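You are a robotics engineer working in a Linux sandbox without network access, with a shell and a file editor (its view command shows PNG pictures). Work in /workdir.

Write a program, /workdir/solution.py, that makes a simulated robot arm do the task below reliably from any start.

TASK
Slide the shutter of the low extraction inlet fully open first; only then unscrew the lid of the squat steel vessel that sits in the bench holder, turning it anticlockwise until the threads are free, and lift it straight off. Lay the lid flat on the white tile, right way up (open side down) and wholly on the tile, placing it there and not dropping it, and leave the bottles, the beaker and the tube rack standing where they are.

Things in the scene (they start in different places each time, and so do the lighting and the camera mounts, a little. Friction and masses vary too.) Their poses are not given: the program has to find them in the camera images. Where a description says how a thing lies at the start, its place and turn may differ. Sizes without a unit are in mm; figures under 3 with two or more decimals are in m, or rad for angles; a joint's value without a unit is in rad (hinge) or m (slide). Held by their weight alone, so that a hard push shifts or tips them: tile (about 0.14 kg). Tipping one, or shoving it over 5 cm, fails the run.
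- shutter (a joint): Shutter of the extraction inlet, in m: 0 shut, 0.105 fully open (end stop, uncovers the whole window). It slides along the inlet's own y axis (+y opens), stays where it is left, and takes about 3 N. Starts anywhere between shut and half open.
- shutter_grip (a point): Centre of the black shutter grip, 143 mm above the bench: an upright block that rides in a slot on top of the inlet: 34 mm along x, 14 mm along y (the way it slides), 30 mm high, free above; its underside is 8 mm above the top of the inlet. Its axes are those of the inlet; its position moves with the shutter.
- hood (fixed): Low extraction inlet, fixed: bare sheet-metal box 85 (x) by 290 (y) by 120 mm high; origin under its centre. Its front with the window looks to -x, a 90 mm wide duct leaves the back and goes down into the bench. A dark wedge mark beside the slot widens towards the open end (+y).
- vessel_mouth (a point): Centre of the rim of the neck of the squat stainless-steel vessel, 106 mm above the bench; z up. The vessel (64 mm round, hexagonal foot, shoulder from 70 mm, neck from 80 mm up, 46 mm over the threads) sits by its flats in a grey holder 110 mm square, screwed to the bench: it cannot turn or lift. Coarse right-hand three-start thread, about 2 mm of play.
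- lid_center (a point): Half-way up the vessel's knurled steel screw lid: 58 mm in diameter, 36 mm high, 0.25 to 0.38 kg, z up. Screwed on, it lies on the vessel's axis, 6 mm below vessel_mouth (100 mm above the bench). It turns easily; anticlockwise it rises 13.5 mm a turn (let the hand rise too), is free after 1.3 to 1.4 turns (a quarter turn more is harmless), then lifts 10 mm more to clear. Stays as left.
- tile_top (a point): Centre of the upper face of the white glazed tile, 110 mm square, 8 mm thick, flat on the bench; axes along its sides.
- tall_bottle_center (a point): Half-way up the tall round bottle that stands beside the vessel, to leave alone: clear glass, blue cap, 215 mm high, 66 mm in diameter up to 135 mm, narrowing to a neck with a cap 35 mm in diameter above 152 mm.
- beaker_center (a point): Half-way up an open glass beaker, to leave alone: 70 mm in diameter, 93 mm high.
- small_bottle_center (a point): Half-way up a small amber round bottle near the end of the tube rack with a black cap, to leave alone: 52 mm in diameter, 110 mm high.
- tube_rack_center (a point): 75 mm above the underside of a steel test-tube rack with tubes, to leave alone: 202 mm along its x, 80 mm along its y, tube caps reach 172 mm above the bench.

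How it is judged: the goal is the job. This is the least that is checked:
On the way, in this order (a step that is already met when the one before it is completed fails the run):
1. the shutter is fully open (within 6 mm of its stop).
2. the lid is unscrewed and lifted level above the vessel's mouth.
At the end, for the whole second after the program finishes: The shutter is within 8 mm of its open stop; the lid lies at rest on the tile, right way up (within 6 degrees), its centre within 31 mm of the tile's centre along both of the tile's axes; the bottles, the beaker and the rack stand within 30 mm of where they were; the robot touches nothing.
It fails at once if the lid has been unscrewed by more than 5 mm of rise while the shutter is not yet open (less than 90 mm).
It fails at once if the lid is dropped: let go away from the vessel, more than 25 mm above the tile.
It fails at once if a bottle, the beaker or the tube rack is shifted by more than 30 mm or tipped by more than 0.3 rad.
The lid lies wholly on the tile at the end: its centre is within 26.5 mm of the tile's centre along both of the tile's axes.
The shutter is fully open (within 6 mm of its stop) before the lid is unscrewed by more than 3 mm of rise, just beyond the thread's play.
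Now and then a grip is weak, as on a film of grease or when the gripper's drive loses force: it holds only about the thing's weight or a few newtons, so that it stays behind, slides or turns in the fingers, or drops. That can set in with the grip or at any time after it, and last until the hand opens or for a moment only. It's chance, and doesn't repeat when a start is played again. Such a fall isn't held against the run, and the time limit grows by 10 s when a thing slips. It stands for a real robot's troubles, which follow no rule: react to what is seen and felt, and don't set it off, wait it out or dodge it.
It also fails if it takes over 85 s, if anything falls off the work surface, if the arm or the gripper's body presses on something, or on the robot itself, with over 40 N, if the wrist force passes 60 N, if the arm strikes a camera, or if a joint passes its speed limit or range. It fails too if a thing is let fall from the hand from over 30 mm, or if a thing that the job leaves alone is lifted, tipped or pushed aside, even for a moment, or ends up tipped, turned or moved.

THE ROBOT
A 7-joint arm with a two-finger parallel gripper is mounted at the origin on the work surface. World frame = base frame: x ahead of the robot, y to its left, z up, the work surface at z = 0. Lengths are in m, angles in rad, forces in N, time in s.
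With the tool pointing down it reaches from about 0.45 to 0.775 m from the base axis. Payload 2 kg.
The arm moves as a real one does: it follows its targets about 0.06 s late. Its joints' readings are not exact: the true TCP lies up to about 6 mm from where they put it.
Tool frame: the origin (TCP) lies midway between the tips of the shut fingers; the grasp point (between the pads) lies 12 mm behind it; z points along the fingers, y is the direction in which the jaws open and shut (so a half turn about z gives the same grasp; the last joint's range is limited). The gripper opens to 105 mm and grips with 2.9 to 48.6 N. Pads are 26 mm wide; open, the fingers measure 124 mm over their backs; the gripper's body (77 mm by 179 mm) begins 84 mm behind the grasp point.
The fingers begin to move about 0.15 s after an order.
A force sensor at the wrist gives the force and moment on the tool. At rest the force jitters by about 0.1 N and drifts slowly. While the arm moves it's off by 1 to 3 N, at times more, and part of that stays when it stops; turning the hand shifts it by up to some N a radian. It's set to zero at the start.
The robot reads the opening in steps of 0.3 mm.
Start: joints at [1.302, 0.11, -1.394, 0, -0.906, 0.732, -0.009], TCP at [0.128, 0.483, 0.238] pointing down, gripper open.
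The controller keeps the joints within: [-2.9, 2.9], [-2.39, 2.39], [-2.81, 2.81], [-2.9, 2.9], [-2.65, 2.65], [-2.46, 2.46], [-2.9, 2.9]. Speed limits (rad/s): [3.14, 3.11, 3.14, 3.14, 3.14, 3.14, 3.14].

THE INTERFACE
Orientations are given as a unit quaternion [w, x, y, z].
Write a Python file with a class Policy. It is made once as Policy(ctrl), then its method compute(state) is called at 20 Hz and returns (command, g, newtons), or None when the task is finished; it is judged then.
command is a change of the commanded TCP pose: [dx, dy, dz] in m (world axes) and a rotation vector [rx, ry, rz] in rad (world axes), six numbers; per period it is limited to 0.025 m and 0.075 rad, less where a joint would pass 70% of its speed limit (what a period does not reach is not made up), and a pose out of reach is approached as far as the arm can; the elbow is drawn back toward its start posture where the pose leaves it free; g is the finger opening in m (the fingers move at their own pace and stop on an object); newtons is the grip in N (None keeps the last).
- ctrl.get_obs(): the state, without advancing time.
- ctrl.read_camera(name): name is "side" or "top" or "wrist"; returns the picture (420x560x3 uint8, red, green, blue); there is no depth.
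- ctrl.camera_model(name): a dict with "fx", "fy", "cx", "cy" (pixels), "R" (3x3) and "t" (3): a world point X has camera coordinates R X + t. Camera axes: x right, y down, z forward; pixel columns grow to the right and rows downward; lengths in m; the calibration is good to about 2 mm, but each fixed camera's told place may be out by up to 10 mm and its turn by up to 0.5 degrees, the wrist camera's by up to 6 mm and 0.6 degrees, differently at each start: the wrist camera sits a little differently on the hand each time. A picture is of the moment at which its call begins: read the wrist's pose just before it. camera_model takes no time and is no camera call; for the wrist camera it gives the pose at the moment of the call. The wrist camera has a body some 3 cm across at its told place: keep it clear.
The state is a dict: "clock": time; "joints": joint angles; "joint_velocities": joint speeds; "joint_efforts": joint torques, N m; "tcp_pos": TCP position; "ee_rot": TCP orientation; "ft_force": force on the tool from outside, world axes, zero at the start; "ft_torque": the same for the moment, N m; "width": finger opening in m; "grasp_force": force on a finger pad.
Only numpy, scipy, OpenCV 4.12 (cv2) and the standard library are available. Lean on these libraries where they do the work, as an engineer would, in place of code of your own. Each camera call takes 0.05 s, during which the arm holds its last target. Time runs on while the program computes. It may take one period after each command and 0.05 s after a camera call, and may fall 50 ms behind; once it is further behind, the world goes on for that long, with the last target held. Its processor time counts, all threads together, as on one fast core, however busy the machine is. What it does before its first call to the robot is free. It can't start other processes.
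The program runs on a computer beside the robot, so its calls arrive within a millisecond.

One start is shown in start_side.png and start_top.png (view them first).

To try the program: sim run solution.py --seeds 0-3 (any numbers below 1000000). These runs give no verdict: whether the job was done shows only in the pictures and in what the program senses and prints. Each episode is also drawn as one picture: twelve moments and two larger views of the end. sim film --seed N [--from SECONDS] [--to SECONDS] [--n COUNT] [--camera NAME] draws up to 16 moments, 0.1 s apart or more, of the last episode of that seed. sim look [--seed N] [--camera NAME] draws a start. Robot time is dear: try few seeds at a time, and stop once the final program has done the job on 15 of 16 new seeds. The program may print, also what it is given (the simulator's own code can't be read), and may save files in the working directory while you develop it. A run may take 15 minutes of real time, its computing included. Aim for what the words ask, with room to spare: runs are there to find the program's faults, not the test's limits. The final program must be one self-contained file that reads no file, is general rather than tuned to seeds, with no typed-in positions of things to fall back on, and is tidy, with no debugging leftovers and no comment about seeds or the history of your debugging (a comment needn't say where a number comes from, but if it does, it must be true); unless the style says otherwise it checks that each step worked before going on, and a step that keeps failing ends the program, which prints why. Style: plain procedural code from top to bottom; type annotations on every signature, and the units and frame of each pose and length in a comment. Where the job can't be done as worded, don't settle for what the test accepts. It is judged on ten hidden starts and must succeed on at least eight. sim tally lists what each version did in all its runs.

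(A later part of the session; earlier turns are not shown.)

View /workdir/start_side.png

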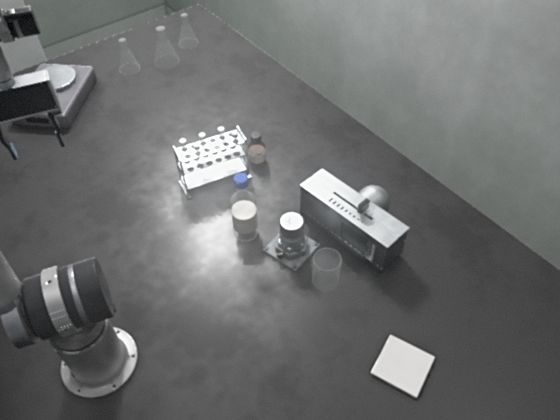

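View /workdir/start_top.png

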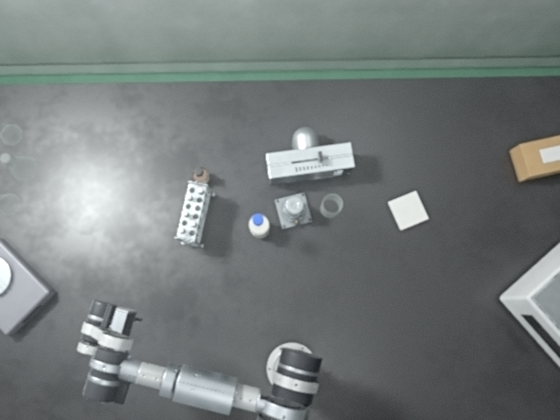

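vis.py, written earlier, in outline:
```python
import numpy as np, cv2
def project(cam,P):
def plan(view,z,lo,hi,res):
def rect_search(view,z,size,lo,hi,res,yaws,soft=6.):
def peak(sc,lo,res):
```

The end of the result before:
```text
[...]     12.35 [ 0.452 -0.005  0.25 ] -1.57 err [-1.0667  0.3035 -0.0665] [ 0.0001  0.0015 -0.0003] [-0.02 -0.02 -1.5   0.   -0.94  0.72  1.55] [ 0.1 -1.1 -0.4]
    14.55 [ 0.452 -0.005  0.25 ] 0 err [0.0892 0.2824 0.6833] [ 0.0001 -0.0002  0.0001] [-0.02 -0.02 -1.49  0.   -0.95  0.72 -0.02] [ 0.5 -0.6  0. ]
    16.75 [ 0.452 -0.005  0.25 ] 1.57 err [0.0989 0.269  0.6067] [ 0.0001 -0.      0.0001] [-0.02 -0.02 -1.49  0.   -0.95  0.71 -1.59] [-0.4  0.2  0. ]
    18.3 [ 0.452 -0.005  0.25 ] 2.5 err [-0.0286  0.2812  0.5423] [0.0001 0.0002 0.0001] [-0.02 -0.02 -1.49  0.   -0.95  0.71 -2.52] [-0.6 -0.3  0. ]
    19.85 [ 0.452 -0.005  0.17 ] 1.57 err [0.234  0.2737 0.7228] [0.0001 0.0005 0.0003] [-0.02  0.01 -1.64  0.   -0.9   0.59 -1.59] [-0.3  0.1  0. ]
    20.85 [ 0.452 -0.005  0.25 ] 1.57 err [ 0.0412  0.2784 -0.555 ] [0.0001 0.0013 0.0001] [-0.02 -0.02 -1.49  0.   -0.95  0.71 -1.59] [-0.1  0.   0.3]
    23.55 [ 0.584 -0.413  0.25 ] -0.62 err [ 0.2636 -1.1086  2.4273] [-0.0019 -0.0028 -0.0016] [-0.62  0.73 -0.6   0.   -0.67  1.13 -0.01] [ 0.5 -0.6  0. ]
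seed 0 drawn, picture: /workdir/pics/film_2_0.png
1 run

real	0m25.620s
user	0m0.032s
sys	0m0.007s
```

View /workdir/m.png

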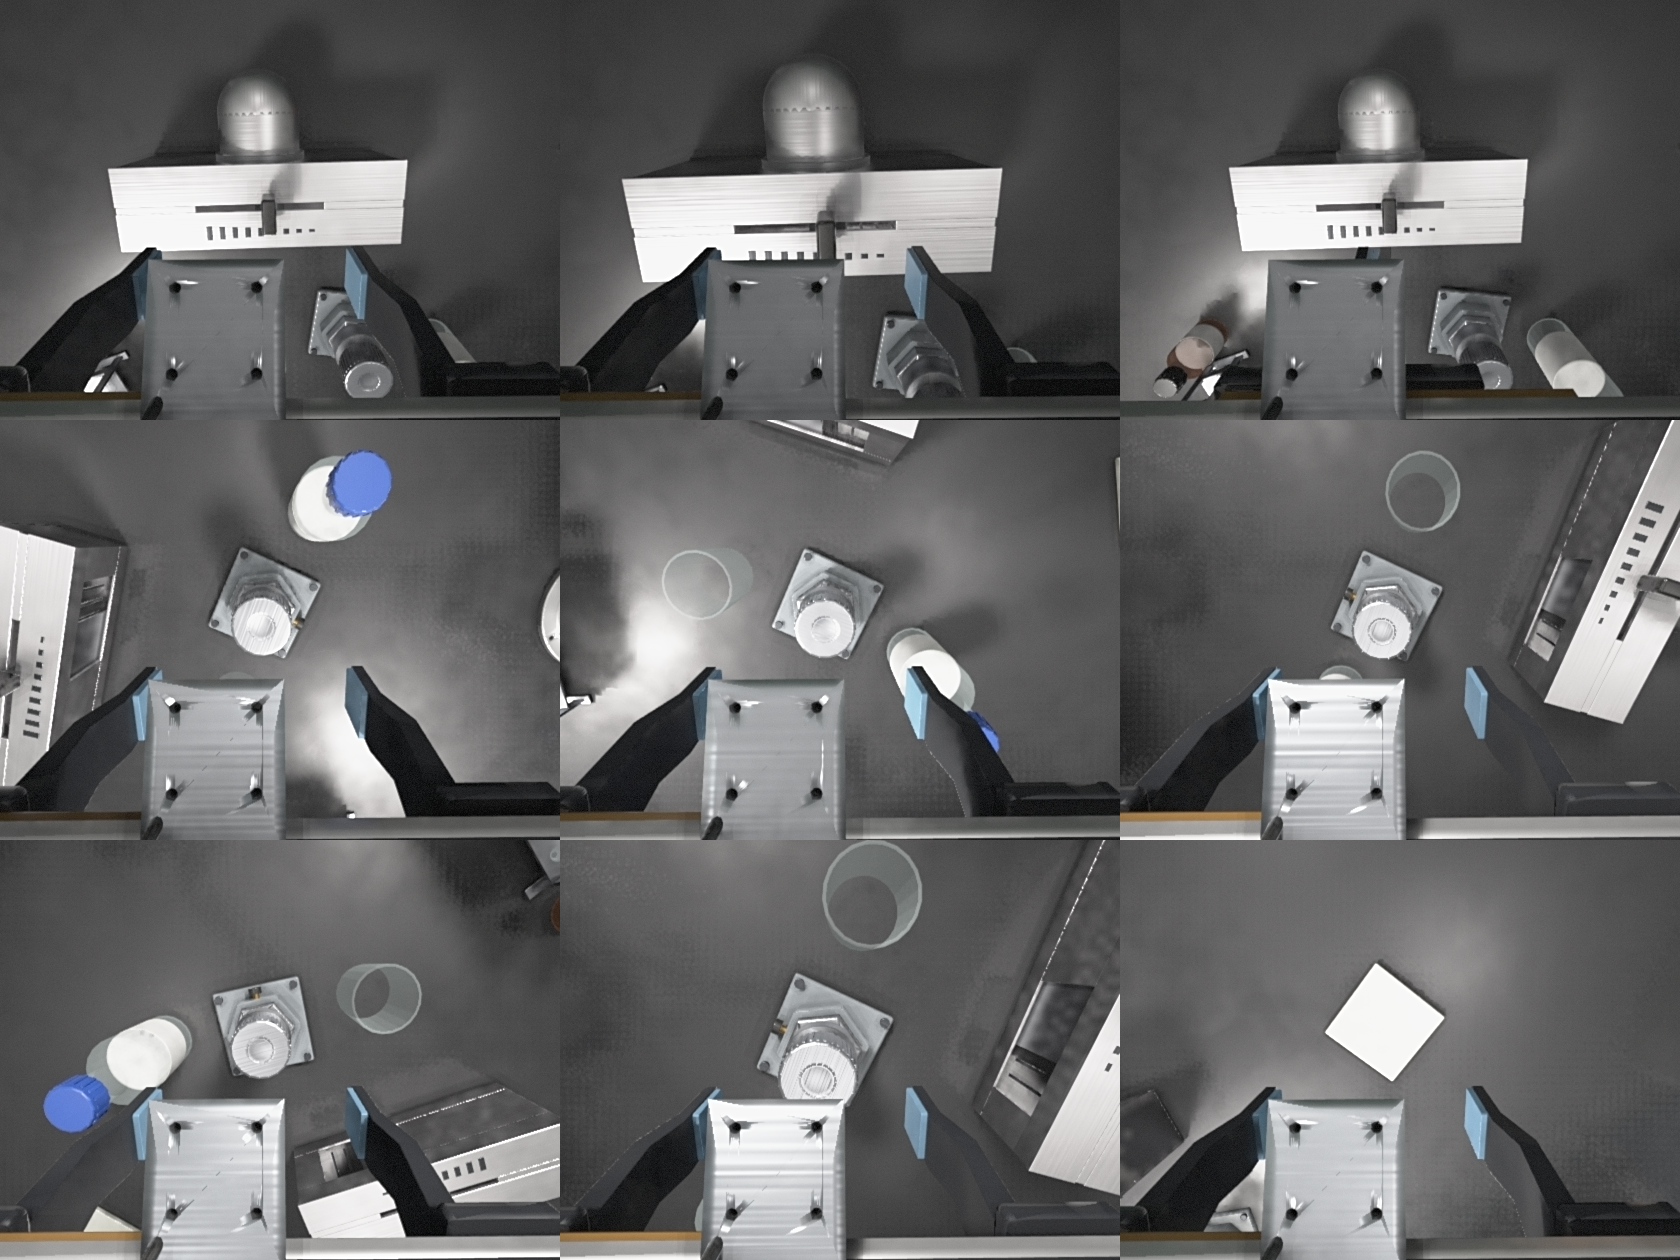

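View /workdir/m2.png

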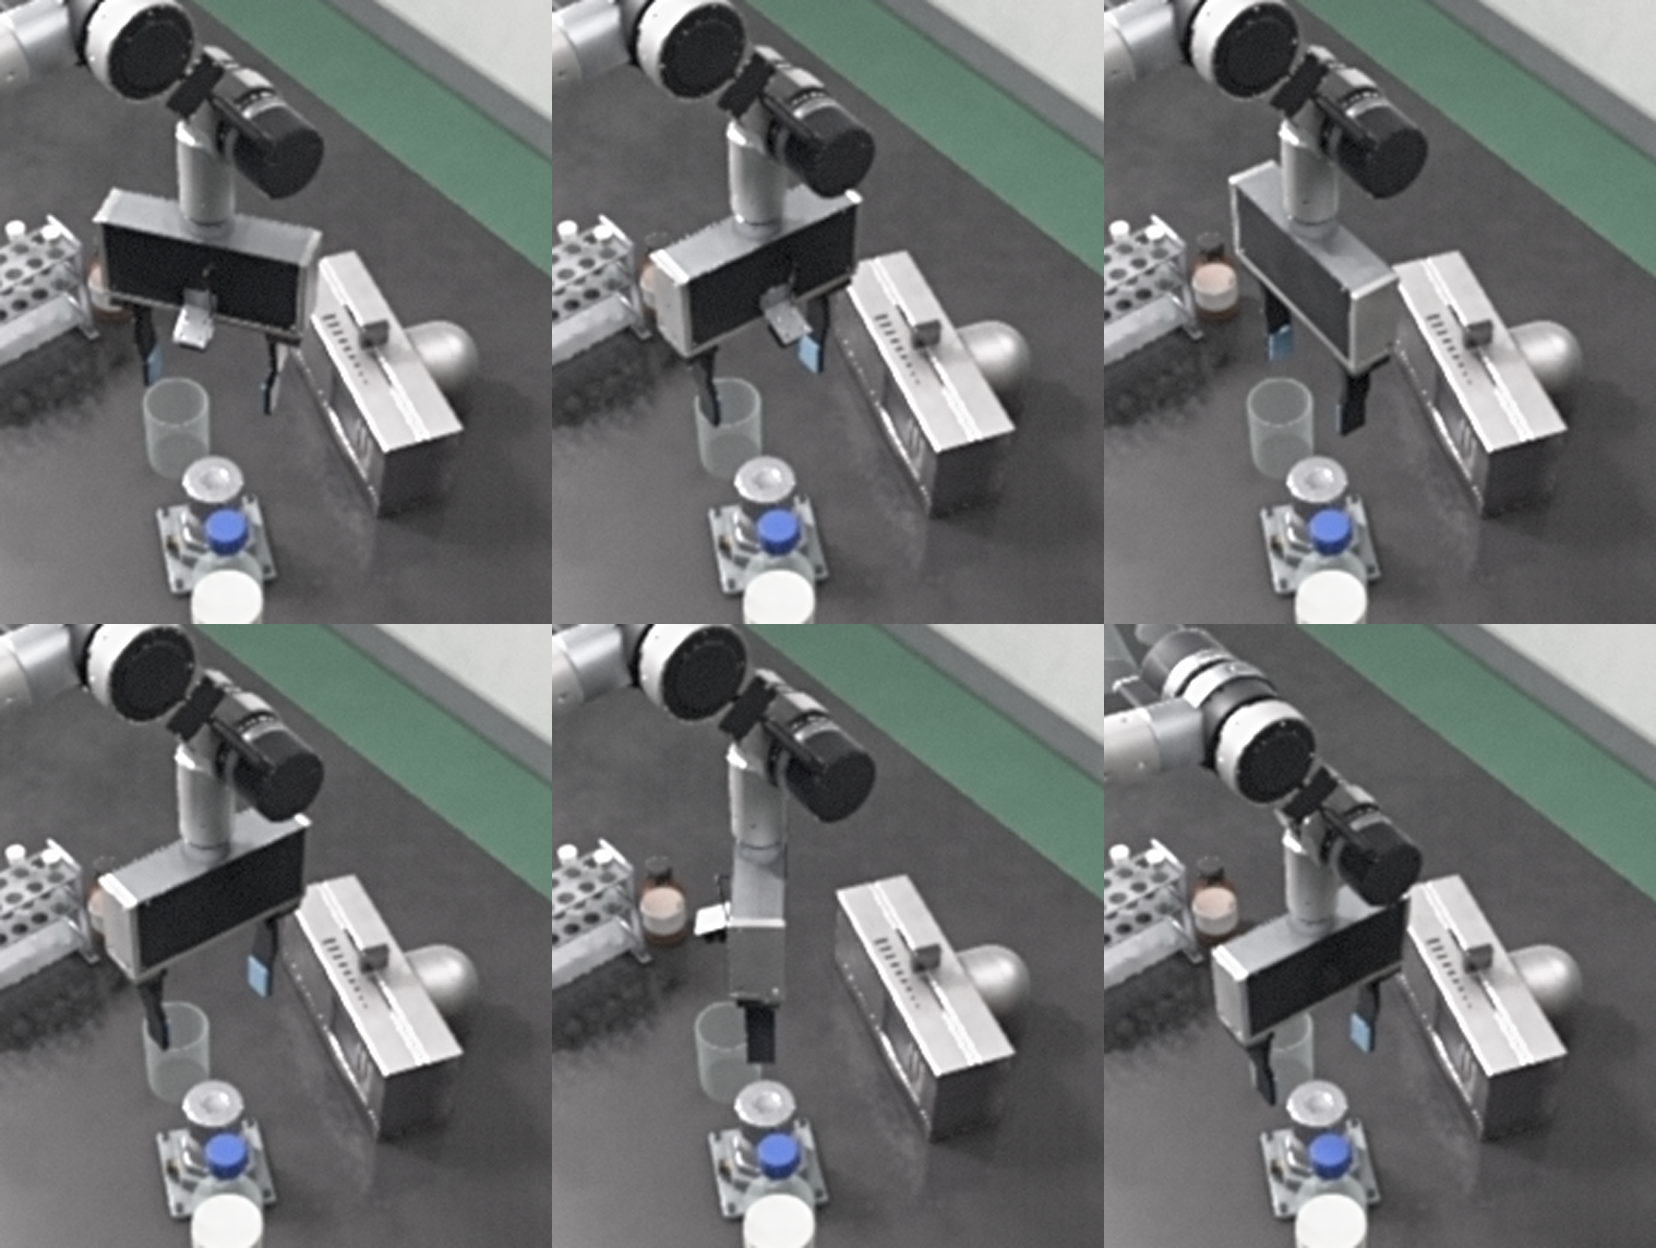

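```bash
cd /workdir; cat > t2.py <<'E'
from vis import *; import pickle,glob
from scipy.spatial.transform import Rotation as Ro
np.set_printoptions(precision=4,suppress=True)
pics,log=pickle.load(open(sorted(glob.glob('d/survey*'))[-1],'rb'))
for p in pics:
    m=p['wrist'][0];st=p['st'];Rt=Ro.from_quat(st['ee_rot'],scalar_first=True).as_matrix();R=np.array(m['R'])
    print(p['tag'],Rt.T@(-R.T@m['t']-st['tcp_pos']))
c=np.array([.452,-.005]);ims=[]
for p in pics[4:10]:
    ims.append(plan(p['wrist'],.118,c-.05,c+.05,.0002)[:500,:500,::-1])
    for z in (.0,.006,.012,.018):
        sc,by=rect_search(p['wrist'],z,(.11,.11),c-.11,c+.11,.001,1.134+np.radians(np.arange(-4,5)));xy,v,q=peak(sc,c-.11,.001);print(z,xy,round(v,2),end=' | ')
    print()
c=np.array([.698,.043])
for p in pics[1:4]:
    sc,by=rect_search(p['wrist'],.12,(.085,.29),c-.18,c+.18,.001,-.314+np.radians(np.arange(-4,4,.5)));xy,v,q=peak(sc,c-.18,.001);y=by[q[1],q[0]];print(xy,v,y)
    a=plan(p['wrist'],.158 if p['tag']=='hood' else .12,xy-.1,xy+.1,.0004)[:500,:500,::-1]
    a=cv2.warpAffine(a,cv2.getRotationMatrix2D((250,250),np.degrees(y),1),(500,500));cv2.drawMarker(a,(250,250),(0,0,255));ims.append(a)
cv2.imwrite('m.png',np.vstack([np.hstack(ims[i:i+3]) for i in range(0,9,3)]))
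w=np.array([(l[0]['clock'],l[0]['width']) for l in log]);print(w[(w[:,0]>6)&(w[:,0]<7.6)].T)
E
python3 t2.py
```

View /workdir/m.png

```text
start [-0.0778 -0.0135 -0.1779]
hood [-0.0778 -0.0136 -0.1779]
hood [-0.0778 -0.0136 -0.1779]
hoodshut [-0.0778 -0.0135 -0.1779]
v [-0.0778 -0.0136 -0.1779]
v [-0.0778 -0.0136 -0.1779]
v [-0.0778 -0.0136 -0.1779]
v [-0.0778 -0.0136 -0.1779]
v [-0.0778 -0.0136 -0.1779]
v [-0.0778 -0.0136 -0.1779]
t [-0.0778 -0.0136 -0.1779]
0.0 [ 0.46  -0.003] 0.4 | 0.006 [ 0.459 -0.004] 0.57 | 0.012 [ 0.458 -0.004] 0.65 | 0.018 [ 0.457 -0.005] 0.65 | 
0.0 [0.455 0.002] 0.41 | 0.006 [0.455 0.   ] 0.51 | 0.012 [ 0.455 -0.001] 0.55 | 0.018 [ 0.454 -0.003] 0.52 | 
0.0 [ 0.444 -0.004] 0.45 | 0.006 [ 0.445 -0.005] 0.52 | 0.012 [ 0.447 -0.005] 0.55 | 0.018 [ 0.449 -0.005] 0.51 | 
0.0 [ 0.45  -0.015] 0.39 | 0.006 [ 0.45  -0.014] 0.48 | 0.012 [ 0.451 -0.012] 0.5 | 0.018 [ 0.451 -0.011] 0.49 | 
0.0 [ 0.457 -0.012] 0.38 | 0.006 [ 0.457 -0.013] 0.46 | 0.012 [ 0.457 -0.012] 0.58 | 0.018 [ 0.456 -0.01 ] 0.58 | 
0.0 [ 0.452 -0.014] 0.29 | 0.006 [ 0.451 -0.013] 0.36 | 0.012 [ 0.451 -0.012] 0.39 | 0.018 [ 0.451 -0.011] 0.35 | 
[0.691 0.047] 0.2812398374080658 -0.2878200612200851
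[0.691 0.046] 0.2528446316719055 -0.2878200612200851
[0.691 0.047] 0.272879034280777 -0.2790934149601134
[[6.15   6.2    6.25   6.3    6.35   6.4    6.45   6.5    6.55   6.6
  6.65   6.7    6.75   6.8    6.85   6.9    6.95   7.     7.05   7.1
  7.15   7.2    7.25   7.3    7.35   7.4    7.45   7.5    7.55  ]
 [0.1051 0.1051 0.1051 0.1011 0.0942 0.0861 0.0777 0.069  0.0602 0.0518
  0.0431 0.0343 0.0256 0.0168 0.0081 0.0028 0.0009 0.0003 0.0003 0.0003
  0.0003 0.0003 0.0003 0.0003 0.0003 0.0003 0.0003 0.0003 0.0003]]
[ WARN:0@7.663] global loadsave.cpp:1063 imwrite_ Unsupported depth image for selected encoder is fallbacked to CV_8U.
```

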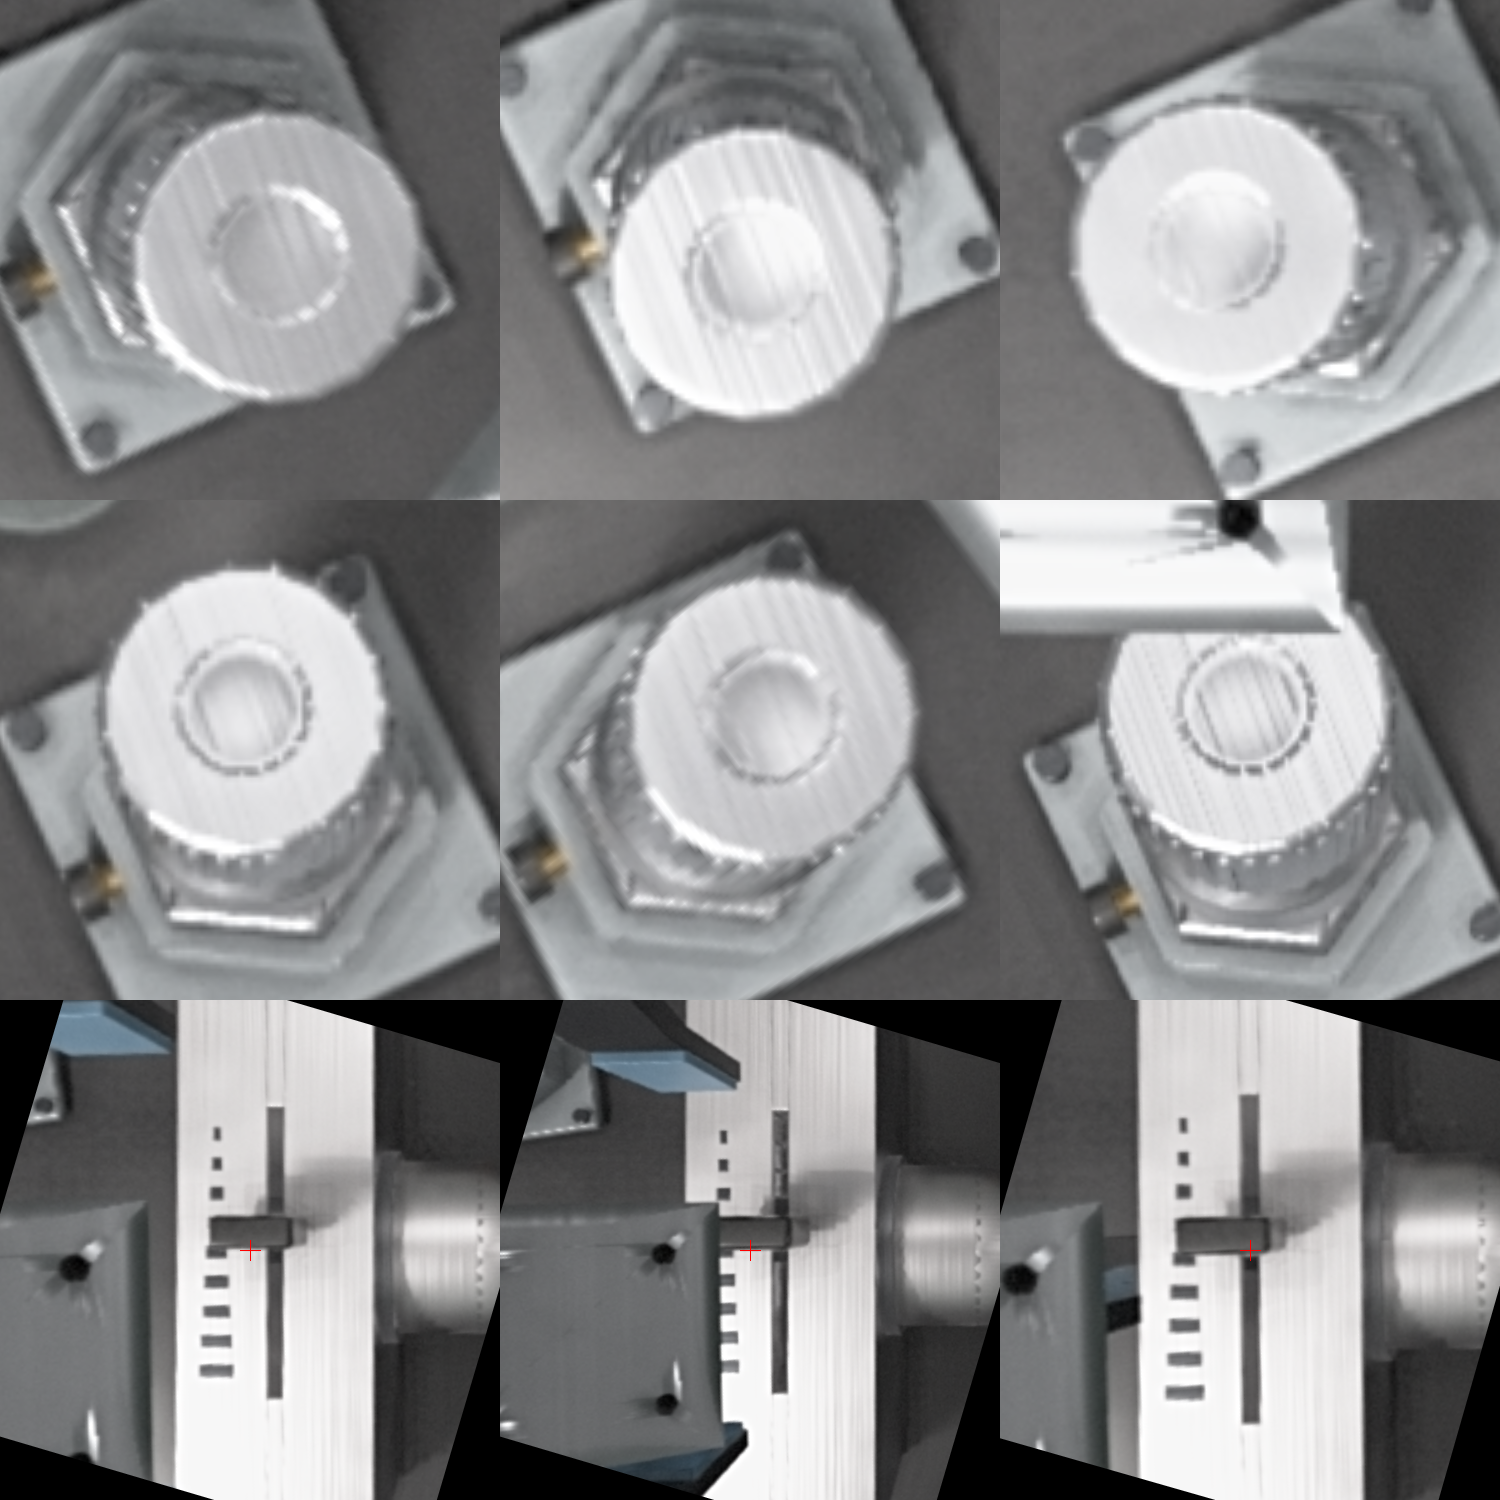

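```bash
cd /workdir; cat > solution.py <<'E'
"""Open the inlet's shutter, then unscrew the vessel's lid and lay it on the tile.

Lengths are in m, angles in rad, forces in N and times in s. Positions are in the world
(base) frame unless a comment says otherwise. The tool always points down; its "yaw" is its
turn about world z, zero when the jaws open along world y with the wrist camera on the +x side.
The "hand frame" is the world frame turned by that yaw.

Each action is a generator that yields one command per control period; do_job is the script.
"""
from __future__ import annotations

from types import SimpleNamespace
from typing import Any, Callable, Generator

import cv2
import numpy as np
from scipy.ndimage import map_coordinates
from scipy.optimize import least_squares
from scipy.spatial import cKDTree
from scipy.spatial.transform import Rotation

Array = np.ndarray
Command = tuple[Array, float, float]  # pose change (m, rad, world), opening (m), grip (N)
Action = Generator[Command, None, Any]
View = tuple[dict, Array]  # camera model and RGB picture
Outline = tuple[Array, Array]  # points (m) and outward normals, in a thing's own frame
Arm = SimpleNamespace  # the robot and its present targets, see make_arm

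# Things: sizes in m, heights in m above the bench.
HOOD_SIZE, HOOD_TOP = (0.085, 0.290), 0.120
KNOB_SIZE, KNOB_TOP = (0.034, 0.014), 0.158  # the shutter's grip
KNOB_OPEN = 0.0525  # m along the inlet's y from its centre: half the shutter's travel
HOLDER_SIZE, HOLDER_TOP = (0.110, 0.110), 0.012
TILE_SIZE, TILE_TOP = (0.110, 0.110), 0.008
LID_RADIUS, LID_HEIGHT, LID_TOP = 0.029, 0.036, 0.118  # LID_TOP: screwed down
BOTTLE_RADIUS, CAP_RADIUS, CAP_TOP = 0.033, 0.0175, 0.215
BEAKER_RADIUS, BEAKER_TOP = 0.035, 0.093
THREAD_LEAD = 0.0135 / (2 * np.pi)  # m of rise per rad
UNSCREW_ANGLE = 1.52 * 2 * np.pi  # rad: the threads are free after 1.4 turns at most

# Robot.
PERIOD = 0.05  # s
BODY_SIZE = (0.077, 0.179)  # m, gripper body, hand frame
WRIST_RANGE = 2.55  # rad of yaw used to either side of the arm's own bearing
SURVEY_Z = 0.255  # m, TCP height at which the fingers pass over everything
CARRY_Z = 0.145  # m, TCP height at which the lid clears the vessel and the body the bottle
LID_OPENING = 0.085  # m, jaws clear of the lid
LID_GRIP = 40.0  # N
GRASP_DEPTH = 0.024  # m, finger tips below the lid's top
BENCH_CENTRE = np.array([0.55, 0.0])  # m, world xy: middle of the searched part of the bench
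BENCH_HALF = np.array([0.33, 0.63])  # m, its half sizes along world x and y


class StepFailed(Exception):
    """A step did not work and the job cannot go on."""


# ------------------------------------------------------------------ geometry

def turn(yaw: float) -> Array:
    """2x2 matrix of an anticlockwise turn by yaw (rad)."""
    return np.array([[np.cos(yaw), -np.sin(yaw)], [np.sin(yaw), np.cos(yaw)]])


def bearing(xy: Array) -> float:
    """Direction (rad, about world z) of a vector in the bench plane."""
    return float(np.arctan2(xy[1], xy[0]))


def circle_outline(radius: float) -> Outline:
    """Outline of a circle (radius in m) about the origin."""
    angles = np.linspace(0, 2 * np.pi, 64, endpoint=False)
    normals = np.column_stack([np.cos(angles), np.sin(angles)])
    return radius * normals, normals


def box_outline(size: tuple[float, float]) -> Outline:
    """Outline of a rectangle (size in m along its own x and y) about the origin."""
    side = np.column_stack([np.ones(16), np.linspace(-0.9, 0.9, 16)])
    quarters = [turn(k * np.pi / 2) for k in range(4)]
    points = np.vstack([side @ q.T for q in quarters]) * np.array(size) / 2
    return points, np.repeat([q[:, 0] for q in quarters], len(side), axis=0)


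# ------------------------------------------------------------------ vision

def take_view(arm: Arm, name: str) -> View:
    """Read a camera; the wrist camera's model is corrected by its measured offset."""
    model = dict(arm.ctrl.camera_model(name))
    model["R"], model["t"] = np.array(model["R"]), np.array(model["t"])
    if name == "wrist":
        model["t"] += model["R"][:, :2] @ turn(arm.yaw) @ arm.camera_offset
    return model, arm.ctrl.read_camera(name)


def plane_to_pixels(model: dict, z: float) -> Array:
    """Homography from world xy (m) in the level plane at height z (m) to pixels."""
    lens = np.array([[model["fx"], 0, model["cx"]], [0, model["fy"], model["cy"]], [0, 0, 1]])
    return lens @ np.column_stack([model["R"][:, :2], model["R"][:, 2] * z + model["t"]])


def sample(view: View, z: float, grid: Array) -> Array:
    """Colours seen at a grid (rows x columns x 2) of world xy (m) at height z (m)."""
    pixels = cv2.perspectiveTransform(grid, plane_to_pixels(view[0], z)).astype(np.float32)
    return cv2.remap(view[1].astype(np.float32), pixels, None, cv2.INTER_LINEAR,
                     borderMode=cv2.BORDER_REPLICATE)


def make_grid(centre: Array, half: Array | float, cell: float) -> Array:
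    """Grid of xy (m) within half (m) of centre, cell (m) apart; x runs along the columns."""
    low, high = centre - half, centre + half
    return np.dstack(np.meshgrid(np.arange(low[0], high[0], cell), np.arange(low[1], high[1], cell)))


def edge_field(colours: Array) -> tuple[Array, Array]:
    """Brightness gradient along columns and rows, its length saturating at 1."""
    grey = cv2.GaussianBlur(colours.mean(axis=2), (0, 0), 0.8)
    gx, gy = cv2.Sobel(grey, -1, 1, 0, scale=1 / 8), cv2.Sobel(grey, -1, 0, 1, scale=1 / 8)
    length = np.hypot(gx, gy) + 6
    return gx / length, gy / length


def correlate(field: Array, kernel: Array) -> Array:
    """Sum of the field under the kernel at every cell."""
    return cv2.filter2D(field.astype(np.float32), -1, kernel.astype(np.float32),
                        borderType=cv2.BORDER_CONSTANT)


def search_box(colours: Array, cell: float, size: tuple[float, float],
               yaws: Array) -> tuple[Array, Array]:
    """Score (up to 1) and yaw (rad) of a bright rectangle of size (m) centred at each cell (m)."""
    gx, gy = edge_field(colours)
    half = np.array(size) / 2 / cell
    reach = int(np.hypot(*half)) + 2
    y, x = np.mgrid[-reach:reach + 1, -reach:reach + 1]
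    scores = []
    for yaw in yaws:
        sides = []
        for k in range(4):
            c, s = turn(yaw + k * np.pi / 2)[:, 0]
            line = np.clip(1 - abs(x * c + y * s - half[k % 2]), 0, 1)
            line *= abs(y * c - x * s) < half[1 - k % 2]
            sides.append(correlate(-c * gx - s * gy, line / line.sum()))
        scores.append((np.mean(sides, axis=0) + np.min(sides, axis=0)) / 2)
    return np.max(scores, axis=0), yaws[np.argmax(scores, axis=0)]


def search_ring(colours: Array, cell: float, radius: float) -> Array:
    """Score (up to 1) of a light or dark circular edge of radius (m) centred at each cell (m)."""
    gx, gy = edge_field(colours)
    strength, direction = np.hypot(gx, gy), 2 * np.arctan2(gy, gx)
    reach = int(radius / cell) + 3
    y, x = np.mgrid[-reach:reach + 1, -reach:reach + 1]
    ring = np.clip(1.5 - abs(np.hypot(x, y) - radius / cell), 0, 1)
    return sum(correlate(strength * wave(direction), ring / ring.sum() * wave(2 * np.arctan2(y, x)))
               for wave in (np.cos, np.sin))


def best_cell(score: Array) -> tuple[int, int]:
    """Row and column of the highest score."""
    return np.unravel_index(np.argmax(score), score.shape)


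def fit_outline(view: View, z: float, outline: Outline, pose: Array, slack: float) -> Array | None:
    """Fit an outline at height z (m) to the strongest edges within slack (m) of it.

    Poses are world x, y (m) and yaw (rad). Returns None if too little of the outline is seen.
    """
    points, normals = outline
    steps = np.linspace(-slack, slack, 41)  # m along each normal
    probes = (points[:, None] + normals[:, None] * steps[:, None]) @ turn(pose[2]).T + pose[:2]
    profiles = cv2.GaussianBlur(sample(view, z, probes).mean(axis=2), (9, 1), 2)
    edges = probes[np.arange(len(points)), np.argmax(abs(np.gradient(profiles, axis=1)), axis=1)]
    is_round = np.ptp(np.linalg.norm(points, axis=1)) < 1e-6

    def misfit(guess: Array) -> Array:
        local = (edges - guess[:2]) @ turn(pose[2] if is_round else guess[2])
        return np.sum((local - guess[3] * points) * normals, axis=1)

    fit = least_squares(misfit, np.r_[pose, 1.0], loss="soft_l1", f_scale=0.0005)
    fit = least_squares(misfit, fit.x, loss="cauchy", f_scale=0.0005)
    seen = np.mean(abs(fit.fun) < 0.0012) > 0.55 and abs(fit.x[3] - 1) < 0.08
    return fit.x[:3] if seen else None


def locate_box(view: View, z: float, size: tuple[float, float], rough: Array) -> Array | None:
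    """Pose (world x, y in m, yaw in rad) of a bright rectangle at height z (m) near a rough pose."""
    cell = 0.003  # m
    grid = make_grid(rough[:2], np.hypot(*size) / 2 + 0.04, cell)
    score, yaw = search_box(sample(view, z, grid), cell, size, rough[2] + np.radians(np.arange(-5, 6)))
    at = best_cell(score)
    return fit_outline(view, z, box_outline(size), np.r_[grid[at], yaw[at]], 0.006)


def locate_disc(view: View, z: float, radius: float, rough: Array, within: float) -> Array | None:
    """Centre (world xy, m) of a disc of radius (m) at height z (m), within (m) of a rough xy."""
    cell = 0.001  # m
    grid = make_grid(rough, radius + within + 0.005, cell)
    score = search_ring(sample(view, z, grid), cell, radius)
    at = best_cell(score * (np.linalg.norm(grid - rough, axis=2) < within))
    pose = fit_outline(view, z, circle_outline(radius), np.r_[grid[at], 0.0], 0.003)
    return None if pose is None or score[at] < 0.15 else pose[:2]


def locate_knob(view: View, hood: Array) -> float | None:
    """Place of the shutter's grip (m along the inlet's y); hood is world x, y (m) and yaw (rad)."""
    cell = 0.0005  # m
    grid = make_grid(np.zeros(2), np.array([0.013, 0.085]), cell)  # m, inlet frame
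    grey = sample(view, KNOB_TOP, grid @ turn(hood[2]).T + hood[:2]).mean(axis=2)
    # Only the grip is dark right across this strip; the slot and the wedge mark are narrower.
    profile = np.log(np.percentile(grey, 80, axis=1) + 10)
    width = round(KNOB_SIZE[1] / cell)
    flank = np.full(width // 3, 0.5 / (width // 3))
    kernel = np.r_[flank, np.full(width + 1, -1 / (width + 1)), flank]
    darkness = np.convolve(profile, kernel, "valid")
    return float(grid[np.argmax(darkness) + len(kernel) // 2, 0, 1]) if darkness.max() > 0.15 else None


def read_layout(view: View) -> SimpleNamespace | None:
    """Rough layout from a fixed camera, or None if something is not seen clearly.

    hood, tile: world x, y (m) and yaw (rad). vessel, bottle: world xy (m).
    clutter: world xy (m) of points on whatever else stands on the bench.
    """
    cell = 0.003  # m
    grid = make_grid(BENCH_CENTRE, BENCH_HALF, cell)
    square_yaws = np.radians(np.arange(0, 90, 5))

    colours = sample(view, CAP_TOP - 0.005, grid)
    blue = cv2.GaussianBlur(colours[..., 2] - colours[..., :2].max(axis=2), (0, 0), 3)
    bottle = grid[best_cell(blue)]

    hood_score, yaw = search_box(sample(view, HOOD_TOP, grid), cell, HOOD_SIZE,
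                                 np.radians(np.arange(-60, 61, 3)))
    at = best_cell(hood_score)
    hood = np.r_[grid[at], yaw[at]]

    # The tile and the holder are squares of one size; the tile is the one that is white all over.
    colours = sample(view, (TILE_TOP + HOLDER_TOP) / 2, grid)
    score, yaw = search_box(colours, cell, TILE_SIZE, square_yaws)
    darkest = cv2.erode(colours.mean(axis=2), cv2.getStructuringElement(cv2.MORPH_ELLIPSE, (29, 29)))
    at = best_cell(score * darkest ** 2)
    tile, tile_score = np.r_[grid[at], yaw[at]], score[at]
    off_tile = np.linalg.norm(grid - tile[:2], axis=2) > 0.11
    score *= off_tile & (np.linalg.norm(grid - bottle, axis=2) < 0.22)
    vessel = grid[best_cell(score)]

    if blue.max() < 20 or min(hood_score.max(), tile_score, score.max()) < 0.35:
        return None
    busy = np.hypot(*edge_field(sample(view, 0.1, grid))) > 0.72
    busy &= off_tile & (np.linalg.norm(grid - vessel, axis=2) > 0.11)
    return SimpleNamespace(hood=hood, tile=tile, vessel=vessel, bottle=bottle, clutter=grid[busy])


# ------------------------------------------------------------------ motion

def measured_yaw(state: dict) -> float:
    """The tool's yaw (rad, within a half turn of zero) from the robot's state."""
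    return bearing(-Rotation.from_quat(np.roll(state["ee_rot"], -1)).as_matrix()[:, 0])


def make_arm(ctrl: Any) -> Arm:
    """pos (m, world), yaw (rad), opening (m), grip (N): the targets last sent.

    camera_offset (m, hand frame xy): how far the wrist camera misplaces what it sees.
    """
    state = ctrl.get_obs()
    return SimpleNamespace(ctrl=ctrl, pos=np.array(state["tcp_pos"]), yaw=measured_yaw(state),
                           opening=0.105, grip=LID_GRIP, camera_offset=np.zeros(2))


def sense(arm: Arm, key: str) -> Array:
    """One entry of the robot's present state."""
    return np.array(arm.ctrl.get_obs()[key])


def step(arm: Arm, shift: Array, spin: float = 0.0) -> Command:
    """Command that moves the target by shift (m, world) and spin (rad about world z)."""
    arm.pos, arm.yaw = arm.pos + shift, arm.yaw + spin
    return np.r_[shift, 0.0, 0.0, spin], arm.opening, arm.grip


def rest(arm: Arm, seconds: float) -> Action:
    """Hold still; returns the wrist force (N, world) at the end of the rest."""
    forces = []
    for _ in range(round(seconds / PERIOD)):
        yield step(arm, np.zeros(3))
        forces.append(sense(arm, "ft_force"))
    return np.mean(forces[-3:], axis=0)


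def shares(cruise_time: float, ramp_time: float = 0.4) -> Array:
    """Share of a move to make in each period, easing in and out of a cruise (times in s)."""
    speed = np.convolve(np.ones(int(cruise_time / PERIOD) + 1), np.hanning(round(ramp_time / PERIOD) + 2)[1:-1])
    return speed / speed.sum()


def move(arm: Arm, xy: Array, z: float, yaw: float, speed: float = 0.3) -> Action:
    """Take the TCP straight to xy, z (m, world) and yaw (rad) at speed (m/s), through free space."""
    goal = np.r_[xy, z]
    for _ in range(3):
        shift, spin = goal - arm.pos, yaw - arm.yaw
        wrist_spin = spin - bearing(goal) + bearing(arm.pos)
        for share in shares(max(np.linalg.norm(shift) / speed, abs(spin) / 1.45, abs(wrist_spin) / 1.6)):
            yield step(arm, shift * share, spin * share)
        yield from rest(arm, 0.2)
        lag = bearing(turn(measured_yaw(arm.ctrl.get_obs()) - yaw)[:, 0])
        if np.linalg.norm(sense(arm, "tcp_pos") - goal) < 0.007 and abs(lag) < 0.03:
            return
        arm.pos, arm.yaw = sense(arm, "tcp_pos"), yaw + lag
    raise StepFailed(f"the arm cannot reach {goal.round(3)}")


def feel(arm: Arm, shift: Array, speed: float, limit: float) -> Action:
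    """Move by shift (m, world) at speed (m/s); stops and returns True if resisted by limit (N)."""
    distance = np.linalg.norm(shift)
    before = sense(arm, "ft_force")
    for share in shares(distance / speed):
        yield step(arm, shift * share)
        if (before - sense(arm, "ft_force")) @ shift > limit * distance:
            return True
    return False


def set_jaws(arm: Arm, opening: float) -> Action:
    """Order an opening (m) and wait until the fingers stop; returns the opening reached (m)."""
    arm.opening = opening
    yield from rest(arm, 0.25)
    for _ in range(15):
        width = sense(arm, "width")
        yield from rest(arm, 0.1)
        if abs(sense(arm, "width") - width) < 0.0007:
            break
    return float(sense(arm, "width"))


def rise(arm: Arm) -> Action:
    """Go straight up to the survey height, if below it."""
    if arm.pos[2] < SURVEY_Z - 0.02:
        yield from move(arm, arm.pos[:2], SURVEY_Z, arm.yaw)


def look(arm: Arm, xy: Array, yaw: float, find: Callable[[View], Any], what: str) -> Action:
    """Hover near xy (m, world) and return what find sees, trying other viewpoints if needed."""
    yield from rise(arm)
    arm.opening = 0.105
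    for extra in (0.0, 0.35, -0.35):  # rad
        # Standing back keeps the thing clear of the fingers in the picture.
        yield from move(arm, xy - turn(yaw + extra) @ [0.02, 0.0], SURVEY_Z, yaw + extra)
        found = find(take_view(arm, "wrist"))
        if found is not None:
            return found
    raise StepFailed(f"the wrist camera does not find the {what}")


def reach_down(arm: Arm, xy: Array, z: float, yaw: float, opening: float) -> Action:
    """Lower the jaws, opened to opening (m), from above to xy, z (m, world) at yaw (rad)."""
    arm.opening = opening
    yield from move(arm, xy, arm.pos[2], yaw)
    yield from move(arm, xy, z + 0.04, yaw)
    trim = np.r_[xy - sense(arm, "tcp_pos")[:2], z - arm.pos[2]]
    if (yield from feel(arm, trim, 0.05, 10.0)):
        yield from rise(arm)
        raise StepFailed(f"the fingers met something on the way down at {xy.round(3)}")
    yield from rest(arm, 0.15)


# ------------------------------------------------------------------ the job

def survey(arm: Arm) -> Action:
    """Find everything and calibrate the wrist camera; returns the layout (see read_layout)."""
    for name in ("top", "side"):
        scene = read_layout(take_view(arm, name))
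        if scene is not None:
            break
    else:
        raise StepFailed("the fixed cameras do not show the inlet, vessel, bottle and tile")

    def find_lid(view: View) -> tuple[Array, View] | None:
        centre = locate_disc(view, LID_TOP, LID_RADIUS, scene.vessel, 0.04)
        return None if centre is None else (centre, view)

    # The camera's offset turns with the hand while the lid stays put, which tells the two apart.
    rows, centres, views = [], [], []
    for yaw in (1.4, 0.0, -1.4):
        centre, view = yield from look(arm, scene.vessel, yaw, find_lid, "lid")
        rows.append(np.hstack([np.eye(2), turn(arm.yaw)]))
        centres.append(centre)
        views.append(view)
    solution = np.linalg.lstsq(np.vstack(rows), np.hstack(centres), rcond=None)[0]
    misfit = abs(np.vstack(rows) @ solution - np.hstack(centres)).max()
    print("DEV vessel", solution.round(4), "misfit", misfit, "top err", scene.vessel - solution[:2])
    if misfit > 0.003:
        raise StepFailed("the views of the lid disagree about where it is")
    correction = solution[:2] - scene.vessel  # m, world: the fixed camera's error
    scene.vessel, arm.camera_offset = solution[:2], solution[2:]
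    scene.bottle = scene.bottle + correction

    cell = 0.0015  # m
    grid = make_grid(np.zeros(2), 0.25, cell)  # m, world axes, from the vessel
    score = sum(search_ring(sample(view, BEAKER_TOP, grid + centre), cell, BEAKER_RADIUS)
                for view, centre in zip(views, centres))
    for other in (scene.vessel, scene.bottle):
        score *= np.linalg.norm(grid + scene.vessel - other, axis=2) > 0.075
    beaker = scene.vessel + grid[best_cell(score)]
    print("DEV bottle", scene.bottle - scene.vessel, np.linalg.norm(scene.bottle - scene.vessel), "beaker", beaker - scene.vessel, score.max(), [None if (c:=locate_disc(v,CAP_TOP,CAP_RADIUS,scene.bottle,.02)) is None else (c-k).round(4) for v,k in zip(views,centres)])
    scene.clutter = np.vstack([scene.clutter + correction,
                               scene.bottle + circle_outline(BOTTLE_RADIUS)[0],
                               beaker + circle_outline(BEAKER_RADIUS)[0]])

    scene.tile = yield from look(arm, scene.tile[:2], bearing(scene.tile),
                                 lambda view: locate_box(view, TILE_TOP, TILE_SIZE, scene.tile), "tile")
    return scene


def open_shutter(arm: Arm, scene: SimpleNamespace) -> Action:
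    """Slide the shutter to its stop, until the stop has been felt and the grip is seen there."""
    def find_knob(view: View) -> tuple[Array, float] | None:
        hood = locate_box(view, HOOD_TOP, HOOD_SIZE, scene.hood)
        knob = None if hood is None else locate_knob(view, hood)
        return None if knob is None else (hood, knob)

    hood, knob = yield from look(arm, scene.hood[:2], scene.hood[2], find_knob, "shutter")
    for _ in range(3):
        print("DEV hood", hood, knob)
        along = turn(hood[2])[:, 1]  # world xy direction that opens
        yield from reach_down(arm, hood[:2] + knob * along, KNOB_TOP - 0.022, hood[2], 0.045)
        width = yield from set_jaws(arm, 0.0)
        stopped = False
        if width > KNOB_SIZE[1] / 2:
            run_up = max(KNOB_OPEN - knob - 0.008, 0.001)  # m
            stopped = yield from feel(arm, np.r_[along * run_up, 0.0], 0.06, 14.0)
            if not stopped:
                stopped = yield from feel(arm, np.r_[along * 0.022, 0.0], 0.012, 8.0)
        print("DEV slide", width, stopped, (sense(arm, "tcp_pos")[:2] - hood[:2]) @ along, sense(arm, "ft_force"))
        yield from set_jaws(arm, 0.045)
        hood, knob = yield from look(arm, hood[:2] + KNOB_OPEN * along, hood[2], find_knob, "shutter")
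        print("DEV knob", knob)
        if stopped and knob > KNOB_OPEN - 0.004:
            return
        print("The shutter is not at its stop yet; sliding it again.")
    raise StepFailed("the shutter does not open fully")


def give_way(force: Array, dead_band: float) -> Array:
    """Shift (m, world) for one period that eases the part of a force (N) beyond dead_band (N)."""
    return np.clip((force - np.clip(force, -dead_band, dead_band)) * 3e-5, -0.0006, 0.0006)


def holds_lid(arm: Arm) -> bool:
    """Whether the jaws stand a lid's width apart."""
    return bool(abs(sense(arm, "width") - 2 * LID_RADIUS) < 0.005)


def grip_lid(arm: Arm) -> Action:
    """Close on the lid and centre the hand on it; returns the force (N, world) of the empty hand."""
    for _ in range(3):
        unloaded = yield from rest(arm, 0.1)
        yield from set_jaws(arm, 0.0)
        for _ in range(5):
            yield step(arm, give_way(sense(arm, "ft_force") - unloaded, 1.0))
        if holds_lid(arm) and sense(arm, "grasp_force") > LID_GRIP / 2:
            return unloaded
        print("The grip on the lid is poor; gripping again.")
        yield from set_jaws(arm, LID_OPENING)
    raise StepFailed("the fingers get no firm grip on the lid")


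def unscrew_lid(arm: Arm, scene: SimpleNamespace) -> Action:
    """Unscrew the lid in strokes and lift it straight off."""
    stroke = UNSCREW_ANGLE / 2
    start = bearing(scene.vessel) - stroke / 2
    z = LID_TOP - GRASP_DEPTH
    yield from reach_down(arm, scene.vessel, z, start, LID_OPENING)
    for k in range(2):
        unloaded = yield from grip_lid(arm)
        take_view(arm, "wrist")
        for share in shares(stroke / 1.4):
            shift = give_way(sense(arm, "ft_force") - unloaded, 3.0)
            yield step(arm, shift + [0, 0, THREAD_LEAD * stroke * share], stroke * share)
        yield from rest(arm, 0.15)
        take_view(arm, "wrist")
        if k == 0:
            yield from set_jaws(arm, LID_OPENING)
            yield from move(arm, arm.pos[:2], arm.pos[2], start)
    if (yield from feel(arm, np.array([0, 0, 0.016]), 0.015, 12.0)):
        raise StepFailed("not free")
    yield from move(arm, arm.pos[:2], CARRY_Z, arm.yaw, 0.08)


def roomiest_yaw(arm: Arm, xy: Array, clutter: Array) -> float:
    """Yaw (rad) that keeps the gripper's body at xy (m, world) clear of clutter (world xy, m)."""
    yaws = bearing(xy) + np.linspace(-WRIST_RANGE, WRIST_RANGE, 61)
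    tree, body = cKDTree(clutter), box_outline(BODY_SIZE)[0]
    room = np.array([tree.query(xy + body @ turn(yaw).T)[0].min() for yaw in yaws])  # m
    return float(yaws[np.argmax(np.minimum(room, 0.05) - 0.002 * abs(yaws - arm.yaw))])


def plan_route(start: Array, goal: Array, clutter: Array) -> tuple[Array, float]:
    """A short curve (world xy, m) round the clutter, and its least distance (m) from it."""
    u = np.linspace(0, 1, 50)[:, None]
    chord = goal - start
    aside = turn(bearing(chord))[:, 1]
    bulges = np.linspace(-0.3, 0.3, 25)  # m
    routes = np.array([start + u * u * (3 - 2 * u) * chord + 3 * u * (1 - u) * (a * (1 - u) + b * u) * aside
                       for a in bulges for b in bulges])
    room = cKDTree(clutter).query(routes)[0]  # m
    radius = np.linalg.norm(routes, axis=2)  # m from the base axis
    length = np.linalg.norm(np.diff(routes, axis=1), axis=2).sum(axis=1)  # m
    crowding = np.clip(0.08 - room, 0, None)
    overreach = abs(radius - np.clip(radius, 0.34, 0.75)).max(axis=1)
    best = np.argmin(length + 10 * crowding.max(axis=1) + 20 * crowding.mean(axis=1) + 50 * overreach)
    return routes[best], float(room[best].min())


def lay_lid(arm: Arm, scene: SimpleNamespace) -> Action:
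    """Carry the lid round the glassware to the tile, lower it until it touches, and let go."""
    route, room = plan_route(arm.pos[:2], scene.tile[:2], scene.clutter)
    spin = roomiest_yaw(arm, scene.tile[:2], scene.clutter) - arm.yaw
    way = np.r_[0, np.cumsum(np.linalg.norm(np.diff(route, axis=0), axis=1))]  # m along the route
    print("DEV route", way[-1], room, np.linalg.norm(route, axis=1).min(), spin)
    if room < 0.05:
        yield from rise(arm)
    parts = shares(max(way[-1] / 0.25, abs(spin) / 1.1), 0.6)
    for share, gone in zip(parts, np.cumsum(parts) * way[-1]):
        xy = [np.interp(gone, way, axis) for axis in route.T]
        yield step(arm, np.r_[xy - arm.pos[:2], 0.0], spin * share)
    take_view(arm, "wrist")
    touch = TILE_TOP + LID_HEIGHT - GRASP_DEPTH
    yield from move(arm, scene.tile[:2], touch + 0.02, arm.yaw, 0.15)
    hit = yield from feel(arm, np.array([0, 0, -0.035]), 0.015, 4.0)
    print("DEV place", hit, sense(arm, "tcp_pos"))
    take_view(arm, "wrist")
    yield from set_jaws(arm, LID_OPENING)


def do_job(arm: Arm) -> Action:
    """The whole job, from top to bottom."""
    try:
        scene = yield from survey(arm)
        yield from open_shutter(arm, scene)
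        yield from unscrew_lid(arm, scene)
        yield from lay_lid(arm, scene)
        c = yield from look(arm, scene.tile[:2], arm.yaw, lambda v: locate_disc(v, TILE_TOP + LID_HEIGHT, LID_RADIUS, scene.tile[:2], .05), "lid")
        print("DEV final", c - scene.tile[:2])
    except StepFailed as reason:
        print(f"Stopped: {reason}.")


class Policy:
    """Hands the script's commands to the robot, one per period."""

    def __init__(self, ctrl: Any) -> None:
        cv2.setNumThreads(1)
        self.script = do_job(make_arm(ctrl))

    def compute(self, state: dict) -> Command | None:
        return next(self.script, None)
E
cat > wrap.txt <<'E'

import pickle as _pk, time as _tm, sys as _sys
np.set_printoptions(precision=4,suppress=True,linewidth=200)
_V=[];_L=[];_tv=take_view;_step=step
def take_view(arm,name):
    st=arm.ctrl.get_obs();v=_tv(arm,name);_V.append((name,st,v,_sys._getframe(1).f_code.co_name));return v
def step(arm,shift,spin=0.):
    f=_sys._getframe(1);n=[]
    while f and f.f_code.co_name not in('do_job','compute'): n.append(f.f_code.co_name);f=f.f_back
    r=_step(arm,shift,spin);_L.append((arm.ctrl.get_obs(),arm.pos.copy(),arm.yaw,arm.opening,'/'.join(n[::-1])));return r
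_P=Policy
class Policy(_P):
    def compute(s,st):
        if not hasattr(s,'fn'): s.fn='d/run_%d.pkl'%(_tm.time()*1000);s.f=open(s.fn,'wb');print(s.fn)
        r=super().compute(st)
        _pk.dump((_V,_L),s.f);s.f.flush();_V.clear();_L.clear()
        return r
E
cat > ld.py <<'E'
import pickle,glob,numpy as np,cv2,sys
np.set_printoptions(precision=4,suppress=True,linewidth=200)
def load(k=-1):
    fn=sorted(glob.glob('d/run_*'))[k] if isinstance(k,int) else glob.glob(f'd/run_*{k}.pkl')[0]
    f=open(fn,'rb');V=[];L=[]
    while True:
        try: v,l=pickle.load(f)
        except Exception: return V,L
        V+=v;L+=l
def sheet(ims,fn='m.png',c=4):
    ims=list(ims)
    while len(ims)%c: ims.append(ims[0]*0)
    cv2.imwrite(fn,np.vstack([np.hstack(ims[i:i+c]) for i in range(0,len(ims),c)])[...,::-1].astype(np.uint8))
def trace(L,a,b,n=1):
    for st,p,y,o,tag in [l for l in L if a<=l[0]['clock']<=b][::n]:
        print('%.2f'%st['clock'],(p*1e3).round(1),((st['tcp_pos']-p)*1e3).round(1),'%.2f'%y,st['ft_force'].round(1),'%.3f w%.1f g%.1f'%(st['ft_torque'][2],st['width']*1e3,st['grasp_force']),tag[-22:])
E
cat solution.py wrap.txt > dev.py; time sim run dev.py --seeds 0
```

```text
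seed 0: ran (48.83 s, 0.88 s of it while the program computed)
  peaks (forces smoothed over 0.04 s; joint_speed as a share of its limit): {'wrist_N': 25.57, 'joint_speed': 0.46}
  printed:
    d/run_1799217055882.pkl
    DEV vessel [ 0.4516 -0.0066 -0.0059  0.0011] misfit 0.00030034663693712105 top err [-0.0006  0.0006]
    DEV bottle [-0.06  -0.111] 0.12617844506887865 beaker [0.041  0.1295] 1.095199 [array([-0.0441, -0.1144]), array([-0.0653, -0.1151]), array([-0.0657, -0.1142])]
    DEV hood [ 0.6982  0.0477 -0.2894] -0.01149999999999994
    DEV slide 0.013728 True 0.051512786325890854 [ -4.9907 -10.8851  10.4511]
    DEV knob 0.051500000000000115
    DEV route 0.43873717644199883 0.08208941276877472 0.4525526230561785 -0.4365377755920383
    DEV place True [ 0.588  -0.4135  0.0275]
    DEV final [-0.0005  0.0044]
seed 0 drawn, picture: /workdir/pics/film_3_0.png
1 run

real	0m44.168s
user	0m0.021s
sys	0m0.009s
```

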